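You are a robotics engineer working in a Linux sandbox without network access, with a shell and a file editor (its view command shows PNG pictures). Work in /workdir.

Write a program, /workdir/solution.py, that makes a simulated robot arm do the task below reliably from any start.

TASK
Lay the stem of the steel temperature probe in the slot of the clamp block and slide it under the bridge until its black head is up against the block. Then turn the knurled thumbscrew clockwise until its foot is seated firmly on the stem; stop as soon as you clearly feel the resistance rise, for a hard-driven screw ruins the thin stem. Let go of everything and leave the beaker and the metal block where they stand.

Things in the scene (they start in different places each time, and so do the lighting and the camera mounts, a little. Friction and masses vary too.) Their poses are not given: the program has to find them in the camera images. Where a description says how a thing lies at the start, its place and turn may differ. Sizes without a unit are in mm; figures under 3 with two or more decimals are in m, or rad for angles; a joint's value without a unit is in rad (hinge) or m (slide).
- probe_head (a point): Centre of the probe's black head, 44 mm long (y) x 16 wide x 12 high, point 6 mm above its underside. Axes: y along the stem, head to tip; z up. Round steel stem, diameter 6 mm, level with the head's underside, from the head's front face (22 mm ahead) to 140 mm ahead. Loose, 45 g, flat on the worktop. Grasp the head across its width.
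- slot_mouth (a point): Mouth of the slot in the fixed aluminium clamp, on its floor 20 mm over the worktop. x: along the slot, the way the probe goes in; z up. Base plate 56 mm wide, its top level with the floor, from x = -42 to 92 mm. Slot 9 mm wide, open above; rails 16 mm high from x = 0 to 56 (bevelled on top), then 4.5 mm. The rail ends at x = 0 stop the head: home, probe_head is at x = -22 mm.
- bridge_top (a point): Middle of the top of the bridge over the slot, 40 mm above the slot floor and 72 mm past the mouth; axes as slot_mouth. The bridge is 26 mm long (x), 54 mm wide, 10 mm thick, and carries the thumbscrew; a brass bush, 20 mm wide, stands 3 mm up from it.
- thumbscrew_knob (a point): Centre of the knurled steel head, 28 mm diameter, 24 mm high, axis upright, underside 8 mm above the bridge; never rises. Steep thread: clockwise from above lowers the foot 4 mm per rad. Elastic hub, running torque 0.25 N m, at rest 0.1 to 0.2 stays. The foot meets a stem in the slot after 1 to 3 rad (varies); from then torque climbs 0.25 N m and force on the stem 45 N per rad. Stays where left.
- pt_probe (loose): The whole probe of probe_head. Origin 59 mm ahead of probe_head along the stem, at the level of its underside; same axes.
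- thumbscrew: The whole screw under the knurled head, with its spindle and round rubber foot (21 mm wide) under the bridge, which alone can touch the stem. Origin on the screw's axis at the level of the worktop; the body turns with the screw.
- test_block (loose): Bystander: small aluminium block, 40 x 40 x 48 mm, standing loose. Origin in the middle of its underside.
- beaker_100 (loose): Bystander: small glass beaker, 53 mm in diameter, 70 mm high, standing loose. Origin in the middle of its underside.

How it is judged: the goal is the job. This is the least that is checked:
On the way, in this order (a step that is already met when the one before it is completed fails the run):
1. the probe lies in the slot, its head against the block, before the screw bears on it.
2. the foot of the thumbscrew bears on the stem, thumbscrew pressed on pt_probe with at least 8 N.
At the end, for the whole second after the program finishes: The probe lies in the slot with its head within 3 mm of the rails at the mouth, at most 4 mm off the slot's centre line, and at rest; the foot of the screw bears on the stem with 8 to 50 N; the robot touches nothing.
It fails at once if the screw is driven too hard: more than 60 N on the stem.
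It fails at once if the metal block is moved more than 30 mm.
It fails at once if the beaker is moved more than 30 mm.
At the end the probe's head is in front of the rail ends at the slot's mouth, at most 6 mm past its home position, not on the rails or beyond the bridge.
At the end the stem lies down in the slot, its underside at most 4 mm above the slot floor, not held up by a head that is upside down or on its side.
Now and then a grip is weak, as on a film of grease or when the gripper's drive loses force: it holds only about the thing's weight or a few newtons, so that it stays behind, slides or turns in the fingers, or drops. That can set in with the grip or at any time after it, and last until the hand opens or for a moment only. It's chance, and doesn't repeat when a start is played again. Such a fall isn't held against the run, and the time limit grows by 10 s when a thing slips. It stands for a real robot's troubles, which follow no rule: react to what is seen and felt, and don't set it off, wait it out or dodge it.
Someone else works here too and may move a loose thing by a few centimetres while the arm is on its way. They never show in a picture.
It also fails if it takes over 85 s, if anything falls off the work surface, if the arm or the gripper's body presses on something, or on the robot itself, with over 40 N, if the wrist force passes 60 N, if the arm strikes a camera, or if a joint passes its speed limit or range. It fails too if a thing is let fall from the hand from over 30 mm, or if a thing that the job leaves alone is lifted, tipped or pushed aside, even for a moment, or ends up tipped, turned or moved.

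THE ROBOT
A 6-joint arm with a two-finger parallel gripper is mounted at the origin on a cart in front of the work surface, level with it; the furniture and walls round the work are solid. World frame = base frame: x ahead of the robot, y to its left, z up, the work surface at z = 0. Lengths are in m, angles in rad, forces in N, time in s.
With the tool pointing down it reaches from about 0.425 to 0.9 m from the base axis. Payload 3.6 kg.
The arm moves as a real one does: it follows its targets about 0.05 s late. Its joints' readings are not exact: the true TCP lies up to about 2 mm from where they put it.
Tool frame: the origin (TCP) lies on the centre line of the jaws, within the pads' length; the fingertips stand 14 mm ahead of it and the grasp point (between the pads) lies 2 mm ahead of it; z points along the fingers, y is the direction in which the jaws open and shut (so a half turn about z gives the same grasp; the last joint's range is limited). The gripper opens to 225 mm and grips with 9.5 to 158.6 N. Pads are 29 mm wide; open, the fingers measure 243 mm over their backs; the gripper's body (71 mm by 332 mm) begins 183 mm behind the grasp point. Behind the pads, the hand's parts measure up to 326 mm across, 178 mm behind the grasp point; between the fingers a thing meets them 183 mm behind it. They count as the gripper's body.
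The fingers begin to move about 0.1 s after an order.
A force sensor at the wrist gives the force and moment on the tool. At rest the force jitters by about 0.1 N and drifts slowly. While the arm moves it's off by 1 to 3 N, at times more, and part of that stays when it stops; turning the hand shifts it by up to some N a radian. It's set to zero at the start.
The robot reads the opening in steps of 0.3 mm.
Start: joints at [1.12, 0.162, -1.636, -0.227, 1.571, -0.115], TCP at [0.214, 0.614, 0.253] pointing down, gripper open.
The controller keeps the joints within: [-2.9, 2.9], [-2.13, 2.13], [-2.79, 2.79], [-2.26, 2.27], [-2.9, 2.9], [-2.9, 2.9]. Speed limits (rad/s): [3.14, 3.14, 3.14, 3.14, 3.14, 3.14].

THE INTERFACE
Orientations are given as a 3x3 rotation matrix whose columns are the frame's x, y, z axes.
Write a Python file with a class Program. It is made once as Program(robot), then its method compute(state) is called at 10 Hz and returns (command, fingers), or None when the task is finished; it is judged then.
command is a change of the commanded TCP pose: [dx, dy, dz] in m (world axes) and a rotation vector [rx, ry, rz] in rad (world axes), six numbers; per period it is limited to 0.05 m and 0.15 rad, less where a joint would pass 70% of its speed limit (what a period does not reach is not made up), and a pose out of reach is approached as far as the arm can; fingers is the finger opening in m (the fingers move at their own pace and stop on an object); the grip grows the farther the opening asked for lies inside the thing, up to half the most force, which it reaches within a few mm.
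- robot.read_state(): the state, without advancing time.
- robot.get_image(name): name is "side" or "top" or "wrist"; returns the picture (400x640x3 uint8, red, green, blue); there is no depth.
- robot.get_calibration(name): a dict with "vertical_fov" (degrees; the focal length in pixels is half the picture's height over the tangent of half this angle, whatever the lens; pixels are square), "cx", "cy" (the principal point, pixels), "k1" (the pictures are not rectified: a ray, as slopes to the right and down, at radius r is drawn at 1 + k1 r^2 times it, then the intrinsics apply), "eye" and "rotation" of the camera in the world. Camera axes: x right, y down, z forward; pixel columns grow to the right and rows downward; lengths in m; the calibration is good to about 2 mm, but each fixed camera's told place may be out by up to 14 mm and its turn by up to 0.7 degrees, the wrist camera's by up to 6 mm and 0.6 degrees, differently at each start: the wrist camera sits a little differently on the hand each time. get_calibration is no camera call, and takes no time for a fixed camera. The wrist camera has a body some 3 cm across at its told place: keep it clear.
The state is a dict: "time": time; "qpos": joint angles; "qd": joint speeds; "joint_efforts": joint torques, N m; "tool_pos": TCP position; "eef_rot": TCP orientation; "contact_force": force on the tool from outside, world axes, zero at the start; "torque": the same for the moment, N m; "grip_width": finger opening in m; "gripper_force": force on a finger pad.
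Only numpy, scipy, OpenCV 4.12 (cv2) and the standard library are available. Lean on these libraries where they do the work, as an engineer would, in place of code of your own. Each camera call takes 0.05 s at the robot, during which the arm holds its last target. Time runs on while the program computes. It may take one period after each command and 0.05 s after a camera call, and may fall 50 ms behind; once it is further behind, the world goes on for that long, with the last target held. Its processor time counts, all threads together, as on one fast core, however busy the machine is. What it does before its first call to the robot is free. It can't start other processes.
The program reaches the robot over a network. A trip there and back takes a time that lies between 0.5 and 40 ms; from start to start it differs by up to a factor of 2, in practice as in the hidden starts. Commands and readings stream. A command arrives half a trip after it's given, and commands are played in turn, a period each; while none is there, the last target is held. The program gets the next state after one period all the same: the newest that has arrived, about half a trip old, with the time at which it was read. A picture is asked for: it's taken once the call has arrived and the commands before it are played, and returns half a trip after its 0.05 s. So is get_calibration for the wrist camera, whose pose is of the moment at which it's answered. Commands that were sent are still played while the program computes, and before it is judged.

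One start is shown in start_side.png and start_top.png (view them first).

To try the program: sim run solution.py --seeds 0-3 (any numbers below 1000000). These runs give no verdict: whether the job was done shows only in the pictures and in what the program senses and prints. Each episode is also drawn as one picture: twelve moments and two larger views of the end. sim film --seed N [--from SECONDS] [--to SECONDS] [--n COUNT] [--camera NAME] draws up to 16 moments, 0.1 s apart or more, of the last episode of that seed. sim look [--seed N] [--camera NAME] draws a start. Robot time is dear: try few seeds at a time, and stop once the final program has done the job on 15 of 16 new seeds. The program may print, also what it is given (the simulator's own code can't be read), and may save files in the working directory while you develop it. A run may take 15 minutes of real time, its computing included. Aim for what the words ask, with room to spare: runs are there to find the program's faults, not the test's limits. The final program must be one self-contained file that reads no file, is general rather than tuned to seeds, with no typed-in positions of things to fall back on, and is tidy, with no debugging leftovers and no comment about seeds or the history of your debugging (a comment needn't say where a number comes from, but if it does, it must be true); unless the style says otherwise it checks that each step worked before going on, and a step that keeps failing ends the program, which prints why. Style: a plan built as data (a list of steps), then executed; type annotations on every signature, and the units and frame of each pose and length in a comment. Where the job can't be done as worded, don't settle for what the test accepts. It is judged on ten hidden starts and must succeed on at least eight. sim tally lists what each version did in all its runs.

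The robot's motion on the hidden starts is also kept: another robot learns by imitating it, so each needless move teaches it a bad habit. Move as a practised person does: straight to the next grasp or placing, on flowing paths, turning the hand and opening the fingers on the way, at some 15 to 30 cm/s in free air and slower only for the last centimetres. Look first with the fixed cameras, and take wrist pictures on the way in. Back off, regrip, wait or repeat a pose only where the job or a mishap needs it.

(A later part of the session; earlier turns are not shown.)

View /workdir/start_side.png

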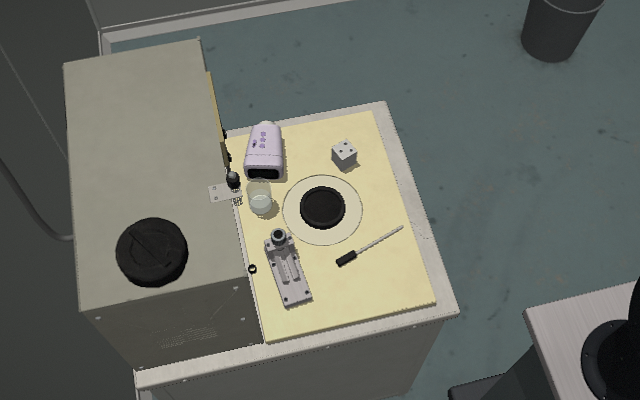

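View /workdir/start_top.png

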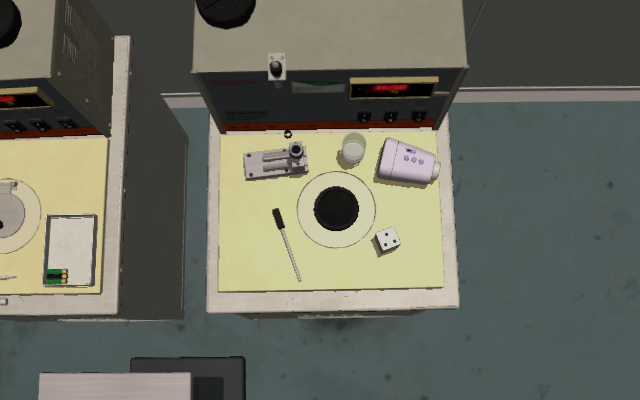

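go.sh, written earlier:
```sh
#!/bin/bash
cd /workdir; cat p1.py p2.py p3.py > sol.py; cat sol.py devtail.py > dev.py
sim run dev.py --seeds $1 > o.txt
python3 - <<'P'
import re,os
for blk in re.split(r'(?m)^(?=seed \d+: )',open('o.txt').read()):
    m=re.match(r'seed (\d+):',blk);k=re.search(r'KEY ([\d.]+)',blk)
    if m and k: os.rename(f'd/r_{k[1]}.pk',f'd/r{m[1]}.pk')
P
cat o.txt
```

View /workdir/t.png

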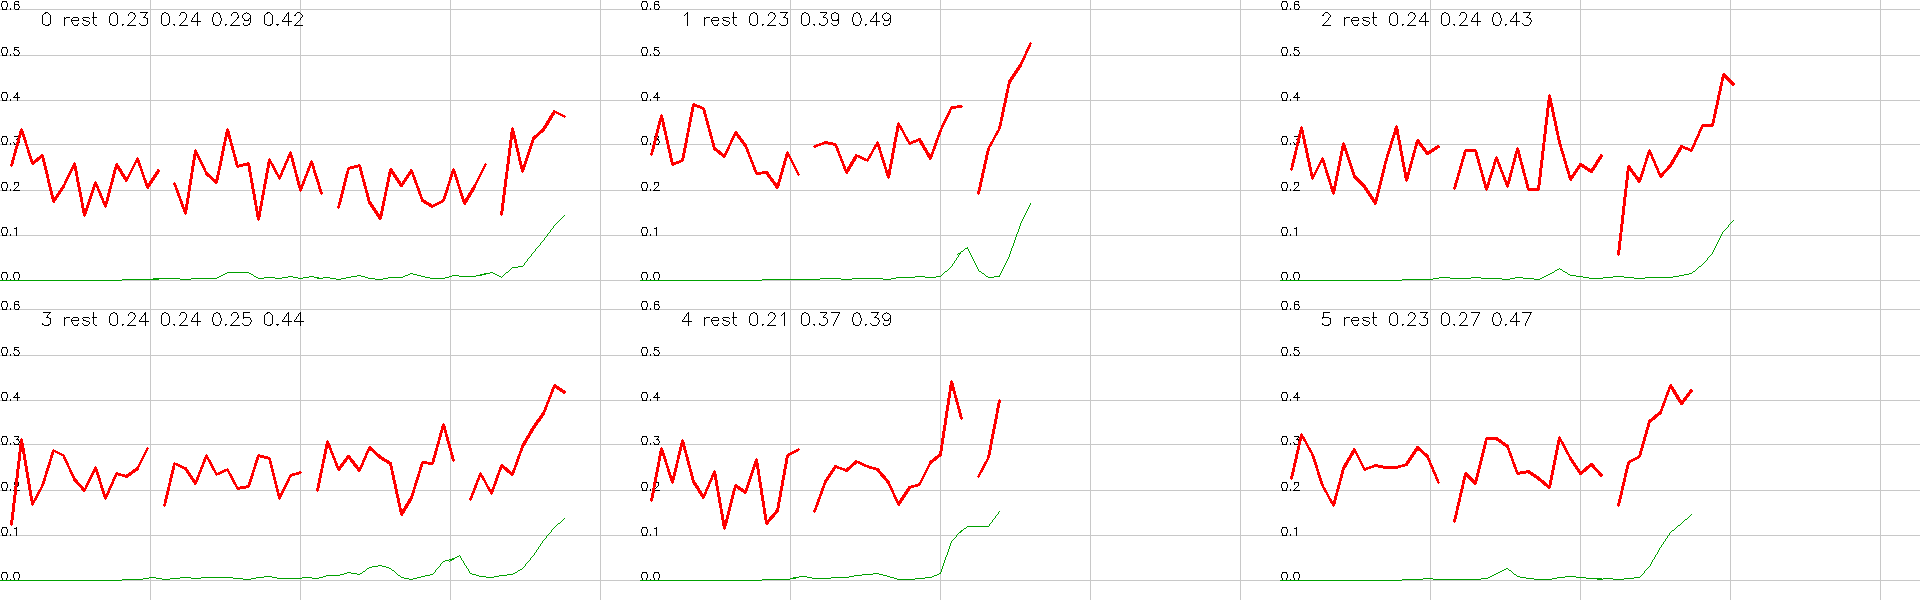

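```bash
cd /workdir; wc -l p1.py p2.py p3.py; cat p1.py; cat go.sh devtail.py hook.py tp.py
```

```bash
cd /workdir; cat p2.py
```

```bash
cd /workdir; sed -n 1,330p p3.py
```

```bash
cd /workdir; sed -n 331,800p p3.py
```

```text
  486 p1.py
  259 p2.py
  504 p3.py
 1249 total
"""Lay the temperature probe in the clamp block, slide it home and seat the thumbscrew on it.

The clamp stands close to a tall cabinet and the hand's body is a long bar, so an upright hand
does not fit there. The probe is therefore held with the hand leaning back along the stem, and
the screw is turned in strokes with the hand leaning away from the cabinet.

Units are m, rad, s, N and N m. Frames:
  world  the robot's base; the worktop is z = 0.
  tool   origin at the TCP, z along the fingers, y the way the jaws open, camera on the +x side.
  clamp  origin on the worktop under the slot's mouth, x along the slot, z up.
  probe  origin under the centre of the head, x along the stem, z up.
A hand pose is [x, y, z, yaw, lean] in the world: the TCP, the heading of the tool's x axis (not
wrapped, as it stands for the last joint), and how far the hand leans back from that heading.
The jaws' axis is always level. A place is [x, y, heading] of a clamp or probe frame in the world.
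"""
from __future__ import annotations

import itertools
from dataclasses import dataclass, replace
from typing import Any, Callable, Generator, Optional, Sequence

import cv2
import numpy as np
from scipy.interpolate import BSpline
from scipy.optimize import least_squares
from scipy.spatial.transform import Rotation

cv2.setNumThreads(1)

Array = np.ndarray
Command = tuple[Array, float]
Motion = Generator[Command, None, Any]

PERIOD = 0.1  # s
FIXED_CAMERAS = ("side", "top")
FULL_SPEED, ACCELERATION = 0.29, 0.55  # m/s and m/s^2 of the TCP
TURN_SPEED, JOINT_SPEED = 1.35, 1.7  # rad/s

# The arm: shoulder height, upper arm, forearm, sideways offset, wrist link, wrist to TCP (m).
SHOULDER, UPPER_ARM, FOREARM, SIDE_OFFSET, WRIST_LINK, TOOL = 0.2799, 0.4294, 0.34454, 0.07479, 0.2409, 0.37378
# Joint ranges used (rad): inside the controller's, and keeping the wrist off the shoulder.
JOINT_LOW = np.array([-2.8, -2.0, -2.68, -2.2, 0.3, -2.84])
JOINT_HIGH = np.array([2.8, 2.0, -0.3, 2.2, 2.8, 2.84])
# How far each joint's target must lead it to overcome its friction (rad). The servos take that
# lead over with a time constant (s), but only while every joint is slower than a speed (rad/s).
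FRICTION_LEAD = np.array([0.0026, 0.0036, 0.0048, 0.0041, 0.0030, 0.0045])
TAKE_OVER_TIME, TAKE_OVER_SPEED = 0.21, 0.28

# Boxes are [low corner, high corner].
# The hand behind the fingers (m, tool frame): body, wrist camera, wrist.
HAND_BOXES = np.array([[[-0.0355, -0.166, -0.32], [0.0355, 0.166, -0.176]],
                       [[0.07, -0.033, -0.303], [0.118, 0.015, -0.256]],
                       [[-0.035, -0.035, -0.425], [0.035, 0.035, -0.32]]])
SENSOR_BACK = 0.34  # m, from the TCP back along tool z to the force sensor
TIP_REACH, TIP_HALF_WIDTH = 0.014, 0.0145  # m, the fingertips along tool z and x
# A red pad (m, tool frame, y counted outward from the jaw's face).
PAD_BOX = np.array([[-0.0131, 0.0004, -0.0888], [0.0131, 0.003, 0.0119]])

# The cell's fixed furniture (m, world): cabinet, its thermometer holder, its display, the next
# bench's cabinet.
FURNITURE = np.array([[[0.659, -0.70, -0.1], [1.0, -0.215, 0.33]],
                      [[0.64, -0.387, 0.24], [0.7, -0.343, 0.39]],
                      [[0.64, -0.66, 0.19], [0.7, -0.48, 0.29]],
                      [[0.659, 0.031, -0.1], [1.0, 0.52, 0.33]]])
WORKTOP = np.array([[0.32, -0.69], [0.655, -0.22]])  # m, world x and y

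# The clamp (m, clamp frame).
FLOOR = 0.020  # height of the slot's floor
KNOB_X, KNOB_TOP = 0.072, 0.092
CLAMP_BOXES = np.array([[[-0.042, -0.028, 0.0], [0.092, 0.028, FLOOR]],
                        [[0.0, -0.018, FLOOR], [0.059, 0.018, 0.036]],
                        [[0.059, -0.028, FLOOR], [0.085, 0.028, 0.063]],
                        [[0.058, -0.014, 0.063], [0.086, 0.014, KNOB_TOP]]])
# Its dark marks: four bolts in the plate, two in the bridge, and the cap of the knob.
CLAMP_MARKS = np.array([[-0.030, 0.0215, 0.021], [-0.030, -0.0215, 0.021],
                        [0.046, 0.0215, 0.021], [0.046, -0.0215, 0.021],
                        [0.072, 0.022, 0.0605], [0.072, -0.022, 0.0605], [KNOB_X, 0.0, 0.0925]])

# The probe (m, probe frame).
HEAD_HALF, HEAD_WIDTH, HEAD_HEIGHT, STEM_END = 0.022, 0.016, 0.012, 0.140
PROBE_BOXES = np.array([[[-HEAD_HALF, -0.008, 0.0], [HEAD_HALF, 0.008, HEAD_HEIGHT]],
                        [[HEAD_HALF, -0.003, 0.0], [STEM_END, 0.003, 0.006]]])


class Setback(Exception):
    """A step did not work; the message says why."""


# ---------------------------------------------------------------------------------- geometry

def wrap(angle: Array | float) -> Array | float:
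    """The same angle in [-pi, pi)."""
    return (angle + np.pi) % (2 * np.pi) - np.pi


def heading(angle: Array | float) -> Array:
    """Level unit vector(s) with the given heading."""
    return np.stack([np.cos(angle), np.sin(angle), np.zeros_like(angle)], -1)


def tool_axes(poses: Array) -> Array:
    """Rotation matrices (tool to world) of hand poses."""
    ahead, lean = heading(poses[..., 3]), poses[..., 4:5]
    up = np.array([0.0, 0.0, 1.0])
    return np.stack([ahead * np.cos(lean) + up * np.sin(lean), heading(poses[..., 3] - np.pi / 2),
                     ahead * np.sin(lean) - up * np.cos(lean)], -1)


def place_axes(place: Array) -> Array:
    """Rotation matrix (to world) of a place."""
    return np.stack([heading(place[2]), heading(place[2] + np.pi / 2), [0.0, 0.0, 1.0]], -1)


def to_world(place: Array, points: Array | Sequence[float]) -> Array:
    """Points of a place's frame in the world (m)."""
    return np.asarray(points) @ place_axes(place).T + [place[0], place[1], 0.0]


def to_local(place: Array, points: Array) -> Array:
    """World points in a place's frame (m)."""
    return (points - [place[0], place[1], 0.0]) @ place_axes(place)


def mean_place(places: Sequence[Array]) -> Array:
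    """The mean of several sightings of a place; the last one settles which way it faces."""
    stack = np.array(places)
    return np.append(stack[:, :2].mean(0), stack[-1, 2] + wrap(2 * (stack[:, 2] - stack[-1, 2])).mean() / 2)


def corners(box: Array) -> Array:
    """The eight corners of a box."""
    return np.array(list(itertools.product(*box.T)))


def joints(poses: Array) -> Array:
    """Joint angles (rad) for N hand poses, with the elbow up."""
    axes = tool_axes(poses)
    wrist = poses[:, :3] - TOOL * axes[..., 2]
    radius = np.maximum(np.hypot(wrist[:, 0], wrist[:, 1]), SIDE_OFFSET)
    q1 = np.arctan2(wrist[:, 1], wrist[:, 0]) - np.arcsin(SIDE_OFFSET / radius)
    outward = heading(q1)
    q5 = np.arccos(-np.sum(axes[..., 2] * heading(q1 + np.pi / 2), 1))
    link = np.arctan2(-axes[:, 2, 2], np.sum(axes[..., 2] * outward, 1))
    u = np.sum(wrist * outward, 1) - WRIST_LINK * np.sin(link)
    v = wrist[:, 2] - SHOULDER - WRIST_LINK * np.cos(link)
    q3 = -np.arccos(np.clip((u * u + v * v - UPPER_ARM ** 2 - FOREARM ** 2) / (2 * UPPER_ARM * FOREARM), -1, 1))
    q2 = np.arctan2(u, v) - np.arctan2(-FOREARM * np.sin(q3), UPPER_ARM + FOREARM * np.cos(q3))
    along = np.einsum("ni,nij->nj", outward * np.sin(link)[:, None] + np.outer(np.cos(link), [0, 0, 1]), axes)
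    turn = q1 - poses[:, 3]
    return np.stack([q1, q2, q3, link - q2 + q3, q5, turn + wrap(np.arctan2(-along[:, 1], along[:, 0]) - turn)], 1)


def tool_frame(q: Array) -> tuple[Array, Array]:
    """TCP (m, world) and tool axes at joint angles q."""
    outward, sideways, up = heading(q[0]), heading(q[0] + np.pi / 2), np.array([0.0, 0.0, 1.0])
    link = q[1] - q[2] + q[3]
    upper, fore, along, across = (outward * np.sin(a) + up * np.cos(a) for a in (q[1], q[1] - q[2], link, link + np.pi / 2))
    z = across * np.sin(q[4]) - sideways * np.cos(q[4])
    x = along * np.cos(q[5]) + np.cross(z, along) * np.sin(q[5])
    origin = SHOULDER * up + UPPER_ARM * upper + FOREARM * fore + SIDE_OFFSET * sideways + WRIST_LINK * along + TOOL * z
    return origin, np.stack([x, np.cross(z, x), z], 1)


def box_gap(origins: Array, axes: Array, moving: Array, fixed: Array) -> Array:
    """Least separation (m, negative inside) between boxes in N frames and axis-aligned boxes."""
    world = np.broadcast_to(np.eye(3), axes.shape)
    own = axes.transpose(0, 2, 1)
    crossed = np.cross(world[:, :, None], own[:, None]).reshape(-1, 9, 3)
    normals = np.concatenate([world, own, crossed / (np.linalg.norm(crossed, axis=2, keepdims=True) + 1e-9)], 1)
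    normals[np.linalg.norm(normals, axis=2) < 0.5] = [0.0, 0.0, 1.0]
    local = normals @ axes
    middle = local @ moving.mean(1).T + normals @ origins[:, :, None]
    extent = np.abs(local) @ (moving[:, 1] - moving[:, 0]).T / 2
    apart = np.abs(middle[..., None] - (normals @ fixed.mean(1).T)[:, :, None])
    gaps = apart - extent[..., None] - (np.abs(normals) @ (fixed[:, 1] - fixed[:, 0]).T / 2)[:, :, None]
    return gaps.max(1).min((1, 2))


def finger_boxes(opening: float) -> Array:
    """Tips and shanks of both fingers (m, tool frame)."""
    boxes = []
    for side in (-1, 1):
        for half_width, thickness, z in ((TIP_HALF_WIDTH + 0.001, 0.012, (-0.04, TIP_REACH)),
                                         (0.02, 0.022, (-0.176, -0.04))):
            y = sorted([side * opening / 2, side * (opening / 2 + thickness)])
            boxes.append([[-half_width, y[0], z[0]], [half_width, y[1], z[1]]])
    return np.array(boxes)


def joint_slack(poses: Array) -> Array:
    """How far (rad) the joint nearest the end of its range is from it, at N poses."""
    q = joints(poses)
    return np.minimum(q - JOINT_LOW, JOINT_HIGH - q).min(1)


def room(poses: Array) -> Array:
    """Room (m) between the hand and the furniture at N poses; negative also out of reach."""
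    slack = joint_slack(poses)
    gap = box_gap(poses[:, :3], tool_axes(poses), HAND_BOXES, FURNITURE)
    return np.where(slack < 0, np.minimum(gap, 0) + 0.1 * slack, gap)


def clamp_gap(clamp: Array, origins: Array, axes: Array, boxes: Array) -> Array:
    """Separation (m) between the clamp and boxes in N frames given in the world."""
    return box_gap(to_local(clamp, origins), place_axes(clamp).T @ axes, boxes, CLAMP_BOXES)


# ------------------------------------------------------------------------------------ vision

@dataclass(frozen=True)
class Camera:
    """A lens and its pose in some frame (the world, or the tool for the wrist camera's mount)."""
    focal: float  # pixels
    centre: Array  # pixels
    k1: float
    eye: Array  # m
    axes: Array  # camera to frame

    @staticmethod
    def told(c: dict) -> Camera:
        """The camera of a calibration that the robot reports."""
        return Camera(200 / np.tan(np.radians(c["vertical_fov"]) / 2), np.array([c["cx"], c["cy"]]),
                      c["k1"], np.array(c["eye"]), np.array(c["rotation"]))

    def moved(self, origin: Array, axes: Array) -> Camera:
        """The same camera in the frame in which its own frame has this origin and these axes."""
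        return replace(self, eye=origin + axes @ self.eye, axes=axes @ self.axes)

    def slopes(self, points: Array) -> Array:
        """Ray slopes (right, down) towards points."""
        local = (points - self.eye) @ self.axes
        return local[..., :2] / np.maximum(local[..., 2:], 1e-3)

    def project(self, points: Array) -> Array:
        """Pixels at which points are drawn."""
        s = self.slopes(points)
        return s * (1 + self.k1 * np.minimum(np.sum(s * s, -1, keepdims=True), 2.0)) * self.focal + self.centre

    def undistort(self, pixels: Array) -> Array:
        """Ray slopes (right, down) of N pixels."""
        matrix = np.array([[self.focal, 0, self.centre[0]], [0, self.focal, self.centre[1]], [0, 0, 1]])
        return cv2.undistortPoints(pixels.reshape(-1, 1, 2).astype(float), matrix,
                                   np.array([self.k1, 0, 0, 0])).reshape(-1, 2)


def pad_corners(opening: float, side: int) -> Array:
    """Corners of one pad (m, tool frame)."""
    return (corners(PAD_BOX) + [0, opening / 2, 0]) * [1, side, 1]


def pad_outline(image: Array, mount: Camera, opening: float, side: int) -> Optional[Array]:
    """Ray slopes of points on the outline of one red pad in a wrist picture."""
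    zoom, border = 3, 16
    expected = mount.project(pad_corners(opening, side))
    low, high = expected.min(0).astype(int) - border, expected.max(0).astype(int) + border
    patch = image[low[1]:high[1], low[0]:high[0]].astype(np.float32)
    redness = cv2.resize(patch[..., 0] - patch[..., 1], None, fx=zoom, fy=zoom)
    inside = np.zeros(redness.shape, np.uint8)
    cv2.fillConvexPoly(inside, cv2.convexHull(((expected - low) * zoom).astype(np.int32)), 1)
    level = np.percentile(redness[inside > 0], 60)
    if level < 20:
        return None
    labels = cv2.connectedComponents((redness > 0.48 * level).astype(np.uint8))[1]
    pad = labels == 1 + np.bincount(labels[inside > 0])[1:].argmax()
    outline = cv2.findContours(pad.astype(np.uint8), cv2.RETR_EXTERNAL, cv2.CHAIN_APPROX_NONE)[0][0]
    return mount.undistort((outline[::5, 0] + 0.5) / zoom - 0.5 + low)


def outline_misfit(mount: Camera, pad: Array, outline: Array) -> Array:
    """How far (pixels) outline points lie outside the silhouette of a pad's corners."""
    s = mount.slopes(pad)
    hull = s[cv2.convexHull(s.astype(np.float32), returnPoints=False)[:, 0]]
    normals = (np.roll(hull, -1, 0) - hull)[:, ::-1] * [1, -1]
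    normals /= np.linalg.norm(normals, axis=1, keepdims=True)
    return (outline @ normals.T - np.sum(normals * hull, 1)).max(1) * mount.focal


def calibrate_mount(image: Array, told: Camera, opening: float) -> Optional[Camera]:
    """The wrist camera's true pose in the tool frame, from where it sees the open pads."""
    pads = [(pad_corners(opening, side), pad_outline(image, told, opening, side)) for side in (-1, 1)]
    if any(outline is None for _, outline in pads):
        return None
    spread = np.array([0.004] * 3 + [0.006] * 3)  # m and rad: how far off the told mount tends to be

    def shifted(x: Array) -> Camera:
        x = x * spread
        return replace(told, eye=told.eye + x[:3], axes=Rotation.from_rotvec(x[3:]).as_matrix() @ told.axes)

    def misfit(x: Array) -> Array:
        mount = shifted(x)
        return np.concatenate([outline_misfit(mount, pad, outline) for pad, outline in pads] + [0.5 * x])

    x = np.zeros(6)
    for scale in (4.0, 0.6):
        fit = least_squares(misfit, x, loss="soft_l1", f_scale=scale, max_nfev=8, ftol=1e-3)
        x = fit.x
    return shifted(x) if np.median(np.abs(fit.fun)) < 1.0 else None


@dataclass(frozen=True)
class Picture:
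    """A grey picture, the camera that took it (world, unless said), and a mask of pixels free of the hand."""
    grey: Array
    camera: Camera
    free: Array


class Overhead:
    """Part of a picture redrawn as seen from straight above, true to scale at one height."""
    CELL = 0.001  # m per pixel; columns run along world x, rows along world y

    def __init__(self, picture: Picture, area: Array, height: float) -> None:
        self.low, self.height, self.eye = area[0], height, picture.camera.eye
        coarse = 8
        count = np.ceil((area[1] - area[0]) / self.CELL / coarse).astype(int) + 1
        x, y = np.meshgrid(*(self.low[i] + np.arange(count[i]) * coarse * self.CELL for i in (0, 1)))
        pixels = picture.camera.project(np.stack([x, y, np.full_like(x, height)], -1)).astype(np.float32)
        pixels = cv2.warpAffine(pixels, np.array([[coarse, 0, 0], [0, coarse, 0]], float),
                                tuple(int(n) for n in (count - 1) * coarse))
        self.grey = cv2.remap(picture.grey, pixels, None, cv2.INTER_LINEAR, borderMode=cv2.BORDER_REPLICATE)
        self.free = cv2.remap(picture.free, pixels, None, cv2.INTER_NEAREST)

    def cells(self, points: Array) -> Array:
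        """Where world points are drawn (column, row)."""
        ray = points - self.eye
        return (self.eye[:2] + ray[..., :2] * (self.height - self.eye[2]) / ray[..., 2:] - self.low) / self.CELL

    def point(self, cell: Array, height: float) -> Array:
        """World x and y of what is drawn at a cell, given its height."""
        flat = self.low + np.asarray(cell) * self.CELL
        return self.eye[:2] + (flat - self.eye[:2]) * (height - self.eye[2]) / (self.height - self.eye[2])

    def sample(self, layer: Array, points: Array) -> Array:
        """Values of a layer at a two-dimensional grid of world points."""
        return cv2.remap(layer, self.cells(points).astype(np.float32), None, cv2.INTER_LINEAR)

    def darkness(self, size: int) -> Array:
        """How much darker (0 to 1) than their surroundings things narrower than size cells are."""
        ground = cv2.morphologyEx(self.grey, cv2.MORPH_CLOSE, np.ones((size, size), np.uint8))
        return (1 - self.grey / np.maximum(ground, 1)) * self.free


def around(point: Array, reach: float) -> Array:
    """The square area (m, world x and y) round a point."""
    return np.array([point[:2] - reach, point[:2] + reach])


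def spot_centre(view: Overhead, cell: Array, radius: int) -> Optional[Array]:
    """Centre (column, row) of a round dark spot of about this radius near a cell."""
    half = radius + 3
    y, x = np.mgrid[-half:half + 1, -half:half + 1]
    distance = np.hypot(x, y)
    for _ in range(3):
        patch, free = (cv2.getRectSubPix(layer, (2 * half + 1,) * 2, (float(cell[0]), float(cell[1])))
                       for layer in (view.grey, view.free))
        dark = np.percentile(patch[distance <= radius], 25)
        light = np.percentile(patch[(distance > radius + 1) & (distance <= half)], 30)
        if free[distance <= radius + 1].min() < 0.5 or dark > 0.8 * light:
            return None
        weight = np.clip((0.85 * light + 0.15 * dark - patch) / (0.6 * (light - dark)), 0, 1) * (distance <= radius + 2)
        cell = cell + np.array([np.sum(weight * x), np.sum(weight * y)]) / weight.sum()
    return cell


def find_clamp(picture: Picture, area: Array, near: Optional[float] = None) -> Optional[Array]:
    """The clamp's place, from its dark marks in the area; near is its rough heading, if known."""
    view = Overhead(picture, area, CLAMP_MARKS[0, 2])
    bolts = cv2.GaussianBlur(view.darkness(11), (0, 0), 2.0)
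    caps = cv2.GaussianBlur(view.darkness(25), (0, 0), 4.0)
    rows, columns = np.nonzero((caps == cv2.dilate(caps, np.ones((15, 15)))) & (caps > 0.35))
    turns = np.arange(-np.pi, np.pi, 0.025) if near is None else near + np.arange(-0.15, 0.15, 0.015)
    offsets = Rotation.from_euler("z", turns[:, None]).as_matrix() @ (CLAMP_MARKS[:6] - [KNOB_X, 0, 0]).T
    best, place = 0.0, None
    for cell in zip(columns, rows):
        knob = np.append(view.point(np.array(cell), KNOB_TOP), 0.0)
        scores = np.minimum(view.sample(bolts, knob + offsets.transpose(0, 2, 1)), 0.4).sum(1)
        if scores.max() > best:
            best, turn = scores.max(), turns[scores.argmax()]
            place = np.append((knob - KNOB_X * heading(turn))[:2], turn)
    if best < 0.75:
        return None
    expected = view.cells(to_world(place, CLAMP_MARKS))
    seen = {i: spot_centre(view, cell, 9 if i == 6 else 4) for i, cell in enumerate(expected)}
    marks = [i for i, cell in seen.items() if cell is not None and np.linalg.norm(cell - expected[i]) < 4]
    if len(marks) < 4:
        return None

    def misfit(guess: Array) -> Array:
        return (view.cells(to_world(guess, CLAMP_MARKS[marks])) - [seen[i] for i in marks]).ravel()

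    fit = least_squares(misfit, place, loss="cauchy", f_scale=0.7, x_scale=[0.001, 0.001, 0.01], ftol=1e-4)
    return fit.x if np.sum(np.linalg.norm(fit.fun.reshape(-1, 2), axis=1) < 2.0) >= 4 else None


def stem_evidence(view: Overhead, head: Array, turn: float, base: float) -> float:
    """How plainly (share of the brightness) a thin straight rod runs from a head at this heading."""
    along, across = np.meshgrid(np.arange(0.028, 0.136, 0.002), np.arange(-0.007, 0.0071, 0.001), indexing="ij")
    points = to_world(np.append(head, turn), np.stack([along, across, np.full_like(along, base + 0.003)], -1))
    strip = np.log(view.sample(view.grey, points)[view.sample(view.free, points).min(1) > 0.5] + 40)
    if len(strip) < 12:
        return 0.0
    middle, left, right = strip[:, 3:-3], strip[:, :1], strip[:, -1:]
    ridge = np.maximum(middle - np.maximum(left, right), np.minimum(left, right) - middle).max(1)
    return float(np.percentile(ridge, 30))


def find_heads(view: Overhead) -> list[Array]:
    """Places (heading up to a half turn) of the black bars that could be the probe's head."""
    dark = cv2.morphologyEx(view.darkness(29), cv2.MORPH_OPEN, cv2.getStructuringElement(cv2.MORPH_ELLIPSE, (9, 9)))
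    heads = []
    for level in (0.72, 0.6, 0.45):
        for outline in cv2.findContours((dark > level).astype(np.uint8), cv2.RETR_LIST, cv2.CHAIN_APPROX_SIMPLE)[0]:
            cell, (length, width), degrees = cv2.minAreaRect(outline)
            if length < width:
                length, width, degrees = width, length, degrees + 90
            head = view.point(np.array(cell), view.height)
            if (38 < length < 54 and 11 < width < 26 and cv2.contourArea(outline) > 0.75 * length * width
                    and all(np.linalg.norm(head - other[:2]) > 0.01 for other in heads)):
                heads.append(fit_head(view, np.append(head, np.radians(degrees))))
    return heads


def fit_head(view: Overhead, place: Array) -> Array:
    """A head's place refined on the edges of its silhouette."""
    along, across = np.meshgrid(np.arange(-0.032, 0.0321, 0.0005), np.arange(-0.017, 0.0171, 0.0005), indexing="ij")
    patch = np.sqrt(view.sample(view.grey, to_world(place, np.stack([along, across, np.full_like(along, view.height)], -1))))

    def middle(profile: Array) -> float:
        half = len(profile) // 2
        edges = []
        for side in (profile[half::-1], profile[half:]):
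            dark = np.median(side[:half // 3])
            rise = np.clip((side - dark) / max(np.percentile(side[-8:], 30) - dark, 0.5), 0, 1)
            edges.append(np.sum(1 - np.maximum.accumulate(np.clip(2.5 * rise - 0.75, 0, 1))))
        return 0.0005 * (edges[1] - edges[0]) / 2

    rear, front = middle(patch[32:48].mean(0)), middle(patch[81:97].mean(0))
    centre = to_world(place, [middle(patch[:, 26:43].mean(1)), (rear + front) / 2, 0.0])
    return np.array([centre[0], centre[1], place[2] + np.arctan2(front - rear, 0.0245)])


def find_probe(picture: Picture, area: Array, base: float = 0.0, facing: Optional[float] = None) -> Optional[Array]:
    """The place of the probe lying at height base (m) with its head in the area; facing is its last known heading."""
    view = Overhead(picture, area + [[-0.1], [0.1]], base + HEAD_HEIGHT / 2)
    best, place = 0.015, None
    for head in find_heads(view):
        if np.any(head[:2] < area[0]) or np.any(head[:2] > area[1]):
            continue
        for turn in (head[2], head[2] + np.pi):
            evidence = max(stem_evidence(view, head[:2], turn + d, base) for d in np.arange(-0.08, 0.081, 0.02))
            if facing is not None and abs(wrap(turn - facing)) < 0.5:
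                evidence += 0.03
            if evidence > best:
                best, place = evidence, np.array([head[0], head[1], wrap(turn)])
    return place


def head_front(picture: Picture) -> Optional[float]:
    """How far ahead (m) of its proper place a held head meets the stem; the picture's frame is the probe's."""
    along = np.arange(0.0, 0.04, 0.00025)
    points = np.stack(np.meshgrid(along, [-0.001, 0.0, 0.001], [HEAD_HEIGHT]), -1)[:, :, 0]
    profile = cv2.remap(picture.grey, picture.camera.project(points).astype(np.float32), None, cv2.INTER_LINEAR).mean(0)
    dark, light = np.median(profile[:40]), np.median(profile[-48:])
    if light < 1.35 * dark + 8:
        return None
    # From ahead, the camera also sees the head's front face above the stem.
    eye = picture.camera.eye
    face = max(eye[0] - HEAD_HALF, 0.0) * 0.006 / eye[2]
    return float(along[np.argmax(profile > (dark + light) / 2)] - HEAD_HALF - face)


def fixed_picture(image: Array, camera: Camera) -> Picture:
    """A picture from a fixed camera."""
    grey = cv2.cvtColor(image, cv2.COLOR_RGB2GRAY).astype(np.float32)
    return Picture(grey, camera, np.ones_like(grey))


def wrist_picture(image: Array, mount: Camera, origin: Array, axes: Array, opening: float) -> Picture:
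    """A wrist picture taken with the tool frame at this origin (m) and axes, with the hand masked out."""
    picture = fixed_picture(image, mount.moved(origin, axes))
    picture.free[int(mount.project(np.array([0.025, 0.0, -0.172]))[1]):] = 0
    for side in (-1, 1):
        finger = np.array([[x * half_width, side * (opening / 2 + y * thickness), z] for x in (-1, 1) for y in (0, 1)
                           for half_width, thickness, z in ((0.0155, 0.01, TIP_REACH), (0.019, 0.022, -0.176))])
        cv2.fillConvexPoly(picture.free, cv2.convexHull(mount.project(finger).round().astype(np.int32)), 0)
    return picture
#!/bin/bash
cd /workdir; cat p1.py p2.py p3.py > sol.py; cat sol.py devtail.py > dev.py
sim run dev.py --seeds $1 > o.txt
python3 - <<'P'
import re,os
for blk in re.split(r'(?m)^(?=seed \d+: )',open('o.txt').read()):
    m=re.match(r'seed (\d+):',blk);k=re.search(r'KEY ([\d.]+)',blk)
    if m and k: os.rename(f'd/r_{k[1]}.pk',f'd/r{m[1]}.pk')
P
cat o.txt

import pickle,os,traceback
np.set_printoptions(precision=4,suppress=True,linewidth=200)
REC=dict(img=[],log=[],t=[]);CUR={}
def note(*a): print('%.1f'%CUR['st']['time'],*a)
def spy(owner,name,show):
    f=getattr(owner,name) if not isinstance(owner,dict) else owner[name]
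    def g(*a,**k):
        r=f(*a,**k);m=show(a,r)
        if m is not None: note(name,m)
        return r
    owner.__setitem__(name,g) if isinstance(owner,dict) else setattr(owner,name,g)
G=globals()
spy(G,'find_clamp',lambda a,r:str(r) if len(a)>2 else None)
spy(G,'find_probe',lambda a,r:str(r) if len(a)>2 else None)
spy(G,'plan_grip',lambda a,r:'%.0f %s'%(np.degrees(r.lean),r.fit_to_lay))
spy(G,'head_front',lambda a,r:str(r and round(r*1e3,2)))
spy(G,'plan_strokes',lambda a,r:np.round(r,2))
spy(G,'find_heads',lambda a,r:[to_local(CUR['job'].clamp,np.append(h[:2],0))*1e3 for h in r] if a[0].height>.02 else None)
spy(Screw,'past_touch',lambda a,r:REC['t'].append((CUR['st']['time'],a[0].turned,a[0].samples[-1][1] if a[0].samples else 0,r)))
_feel=Arm.feel
def feel(s,*a):
    p=s.pose.copy();r=yield from _feel(s,*a);note('feel',r,'%.1f'%(np.linalg.norm(s.pose-p)*1e3));return r
Arm.feel=feel
class _Robot:
    def __init__(s,r): s.r=r
    def get_calibration(s,n):
        c=s.r.get_calibration(n)
        if n=='top': REC['key']='%.6f'%c['eye'][0]
        if REC['img']: REC['img'][-1].setdefault('cal',c)
        return c
    def get_image(s,n):
        im=s.r.get_image(n);j=CUR.get('job');REC['img'].append(dict(name=n,im=im,st=CUR['st'],lean=j and j.grip.lean,clamp=j and j.clamp,probe=j and j.probe));return im
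_P=Program
exec(open('hook.py').read())
class Program(_P):
    def __init__(s,robot): super().__init__(_Robot(robot))
    def compute(s,st):
        CUR['st']=st;CUR['job']=s.job
        try: c=super().compute(st)
        except Exception: print(traceback.format_exc()); c=None
        REC['log'].append((st,s.job.arm.pose.copy(),s.job.arm.fingers))
        if c is None:
            for n in('top','side','wrist'): s.robot.get_image(n); s.robot.get_calibration(n)
            a=s.job.arm;REC['mount']=(a.mount.__dict__,a.told_mount.__dict__);REC['offset']=a.force_offset();REC['samples']=s.job.screw.samples
            print('KEY',REC['key']); pickle.dump(REC,open(f"d/r_{REC['key']}.pk",'wb'));return None
        return hook(s,st,c)
def hook(s,st,c): return c
import sys,pickle,numpy as np,cv2
I=[]
for s in sys.argv[1:]:
    r=pickle.load(open(f'd/r{s}.pk','rb'));T=np.array(r['t']);S=np.array(r['samples']);im=np.full((300,640,3),255,'u1')
    for v in np.arange(0,.61,.1): y=int(280-v*450);cv2.line(im,(0,y),(640,y),(200,200,200));cv2.putText(im,'%.1f'%v,(0,y),0,.4,(0,0,0))
    for v in range(1,5): cv2.line(im,(v*150,0),(v*150,300),(200,200,200))
    if len(S):
      for k in np.split(S,np.flatnonzero(np.diff(S[:,0])>.08)+1): cv2.polylines(im,[np.c_[k[:,0]*150,280-k[:,1]*450].astype('i4')],0,(0,0,255),2)
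      cv2.polylines(im,[np.c_[T[:,1]*150,280-T[:,3]*.25*450].astype('i4')],0,(0,160,0))
    L=r['log'];o=r['offset'];mz=[]
    for st,p,f in L:
        R=st['eef_rot'];F=st['contact_force']-R@o[:3]-o[3:];mz.append(st['torque'][2]-np.cross(.354*R[:,2],F)[2])
    mz=np.array(mz);f=np.array([l[2] for l in L]);rest=[]
    for i in np.flatnonzero((f[:-1]==.02)&(f[1:]==.046))+1:
        if np.allclose(L[i-5][1],L[min(i+5,len(L)-1)][1]): rest.append('%.2f'%(mz[i-2:i+2].mean()-mz[i+4:i+8].mean()))
    cv2.putText(im,s+' rest '+' '.join(rest),(40,25),0,.6,(0,0,0));I.append(im)
I+=[I[0]*0]*(-len(I)%3);cv2.imwrite('t.png',np.vstack([np.hstack(I[i:i+3]) for i in range(0,len(I),3)]))
```

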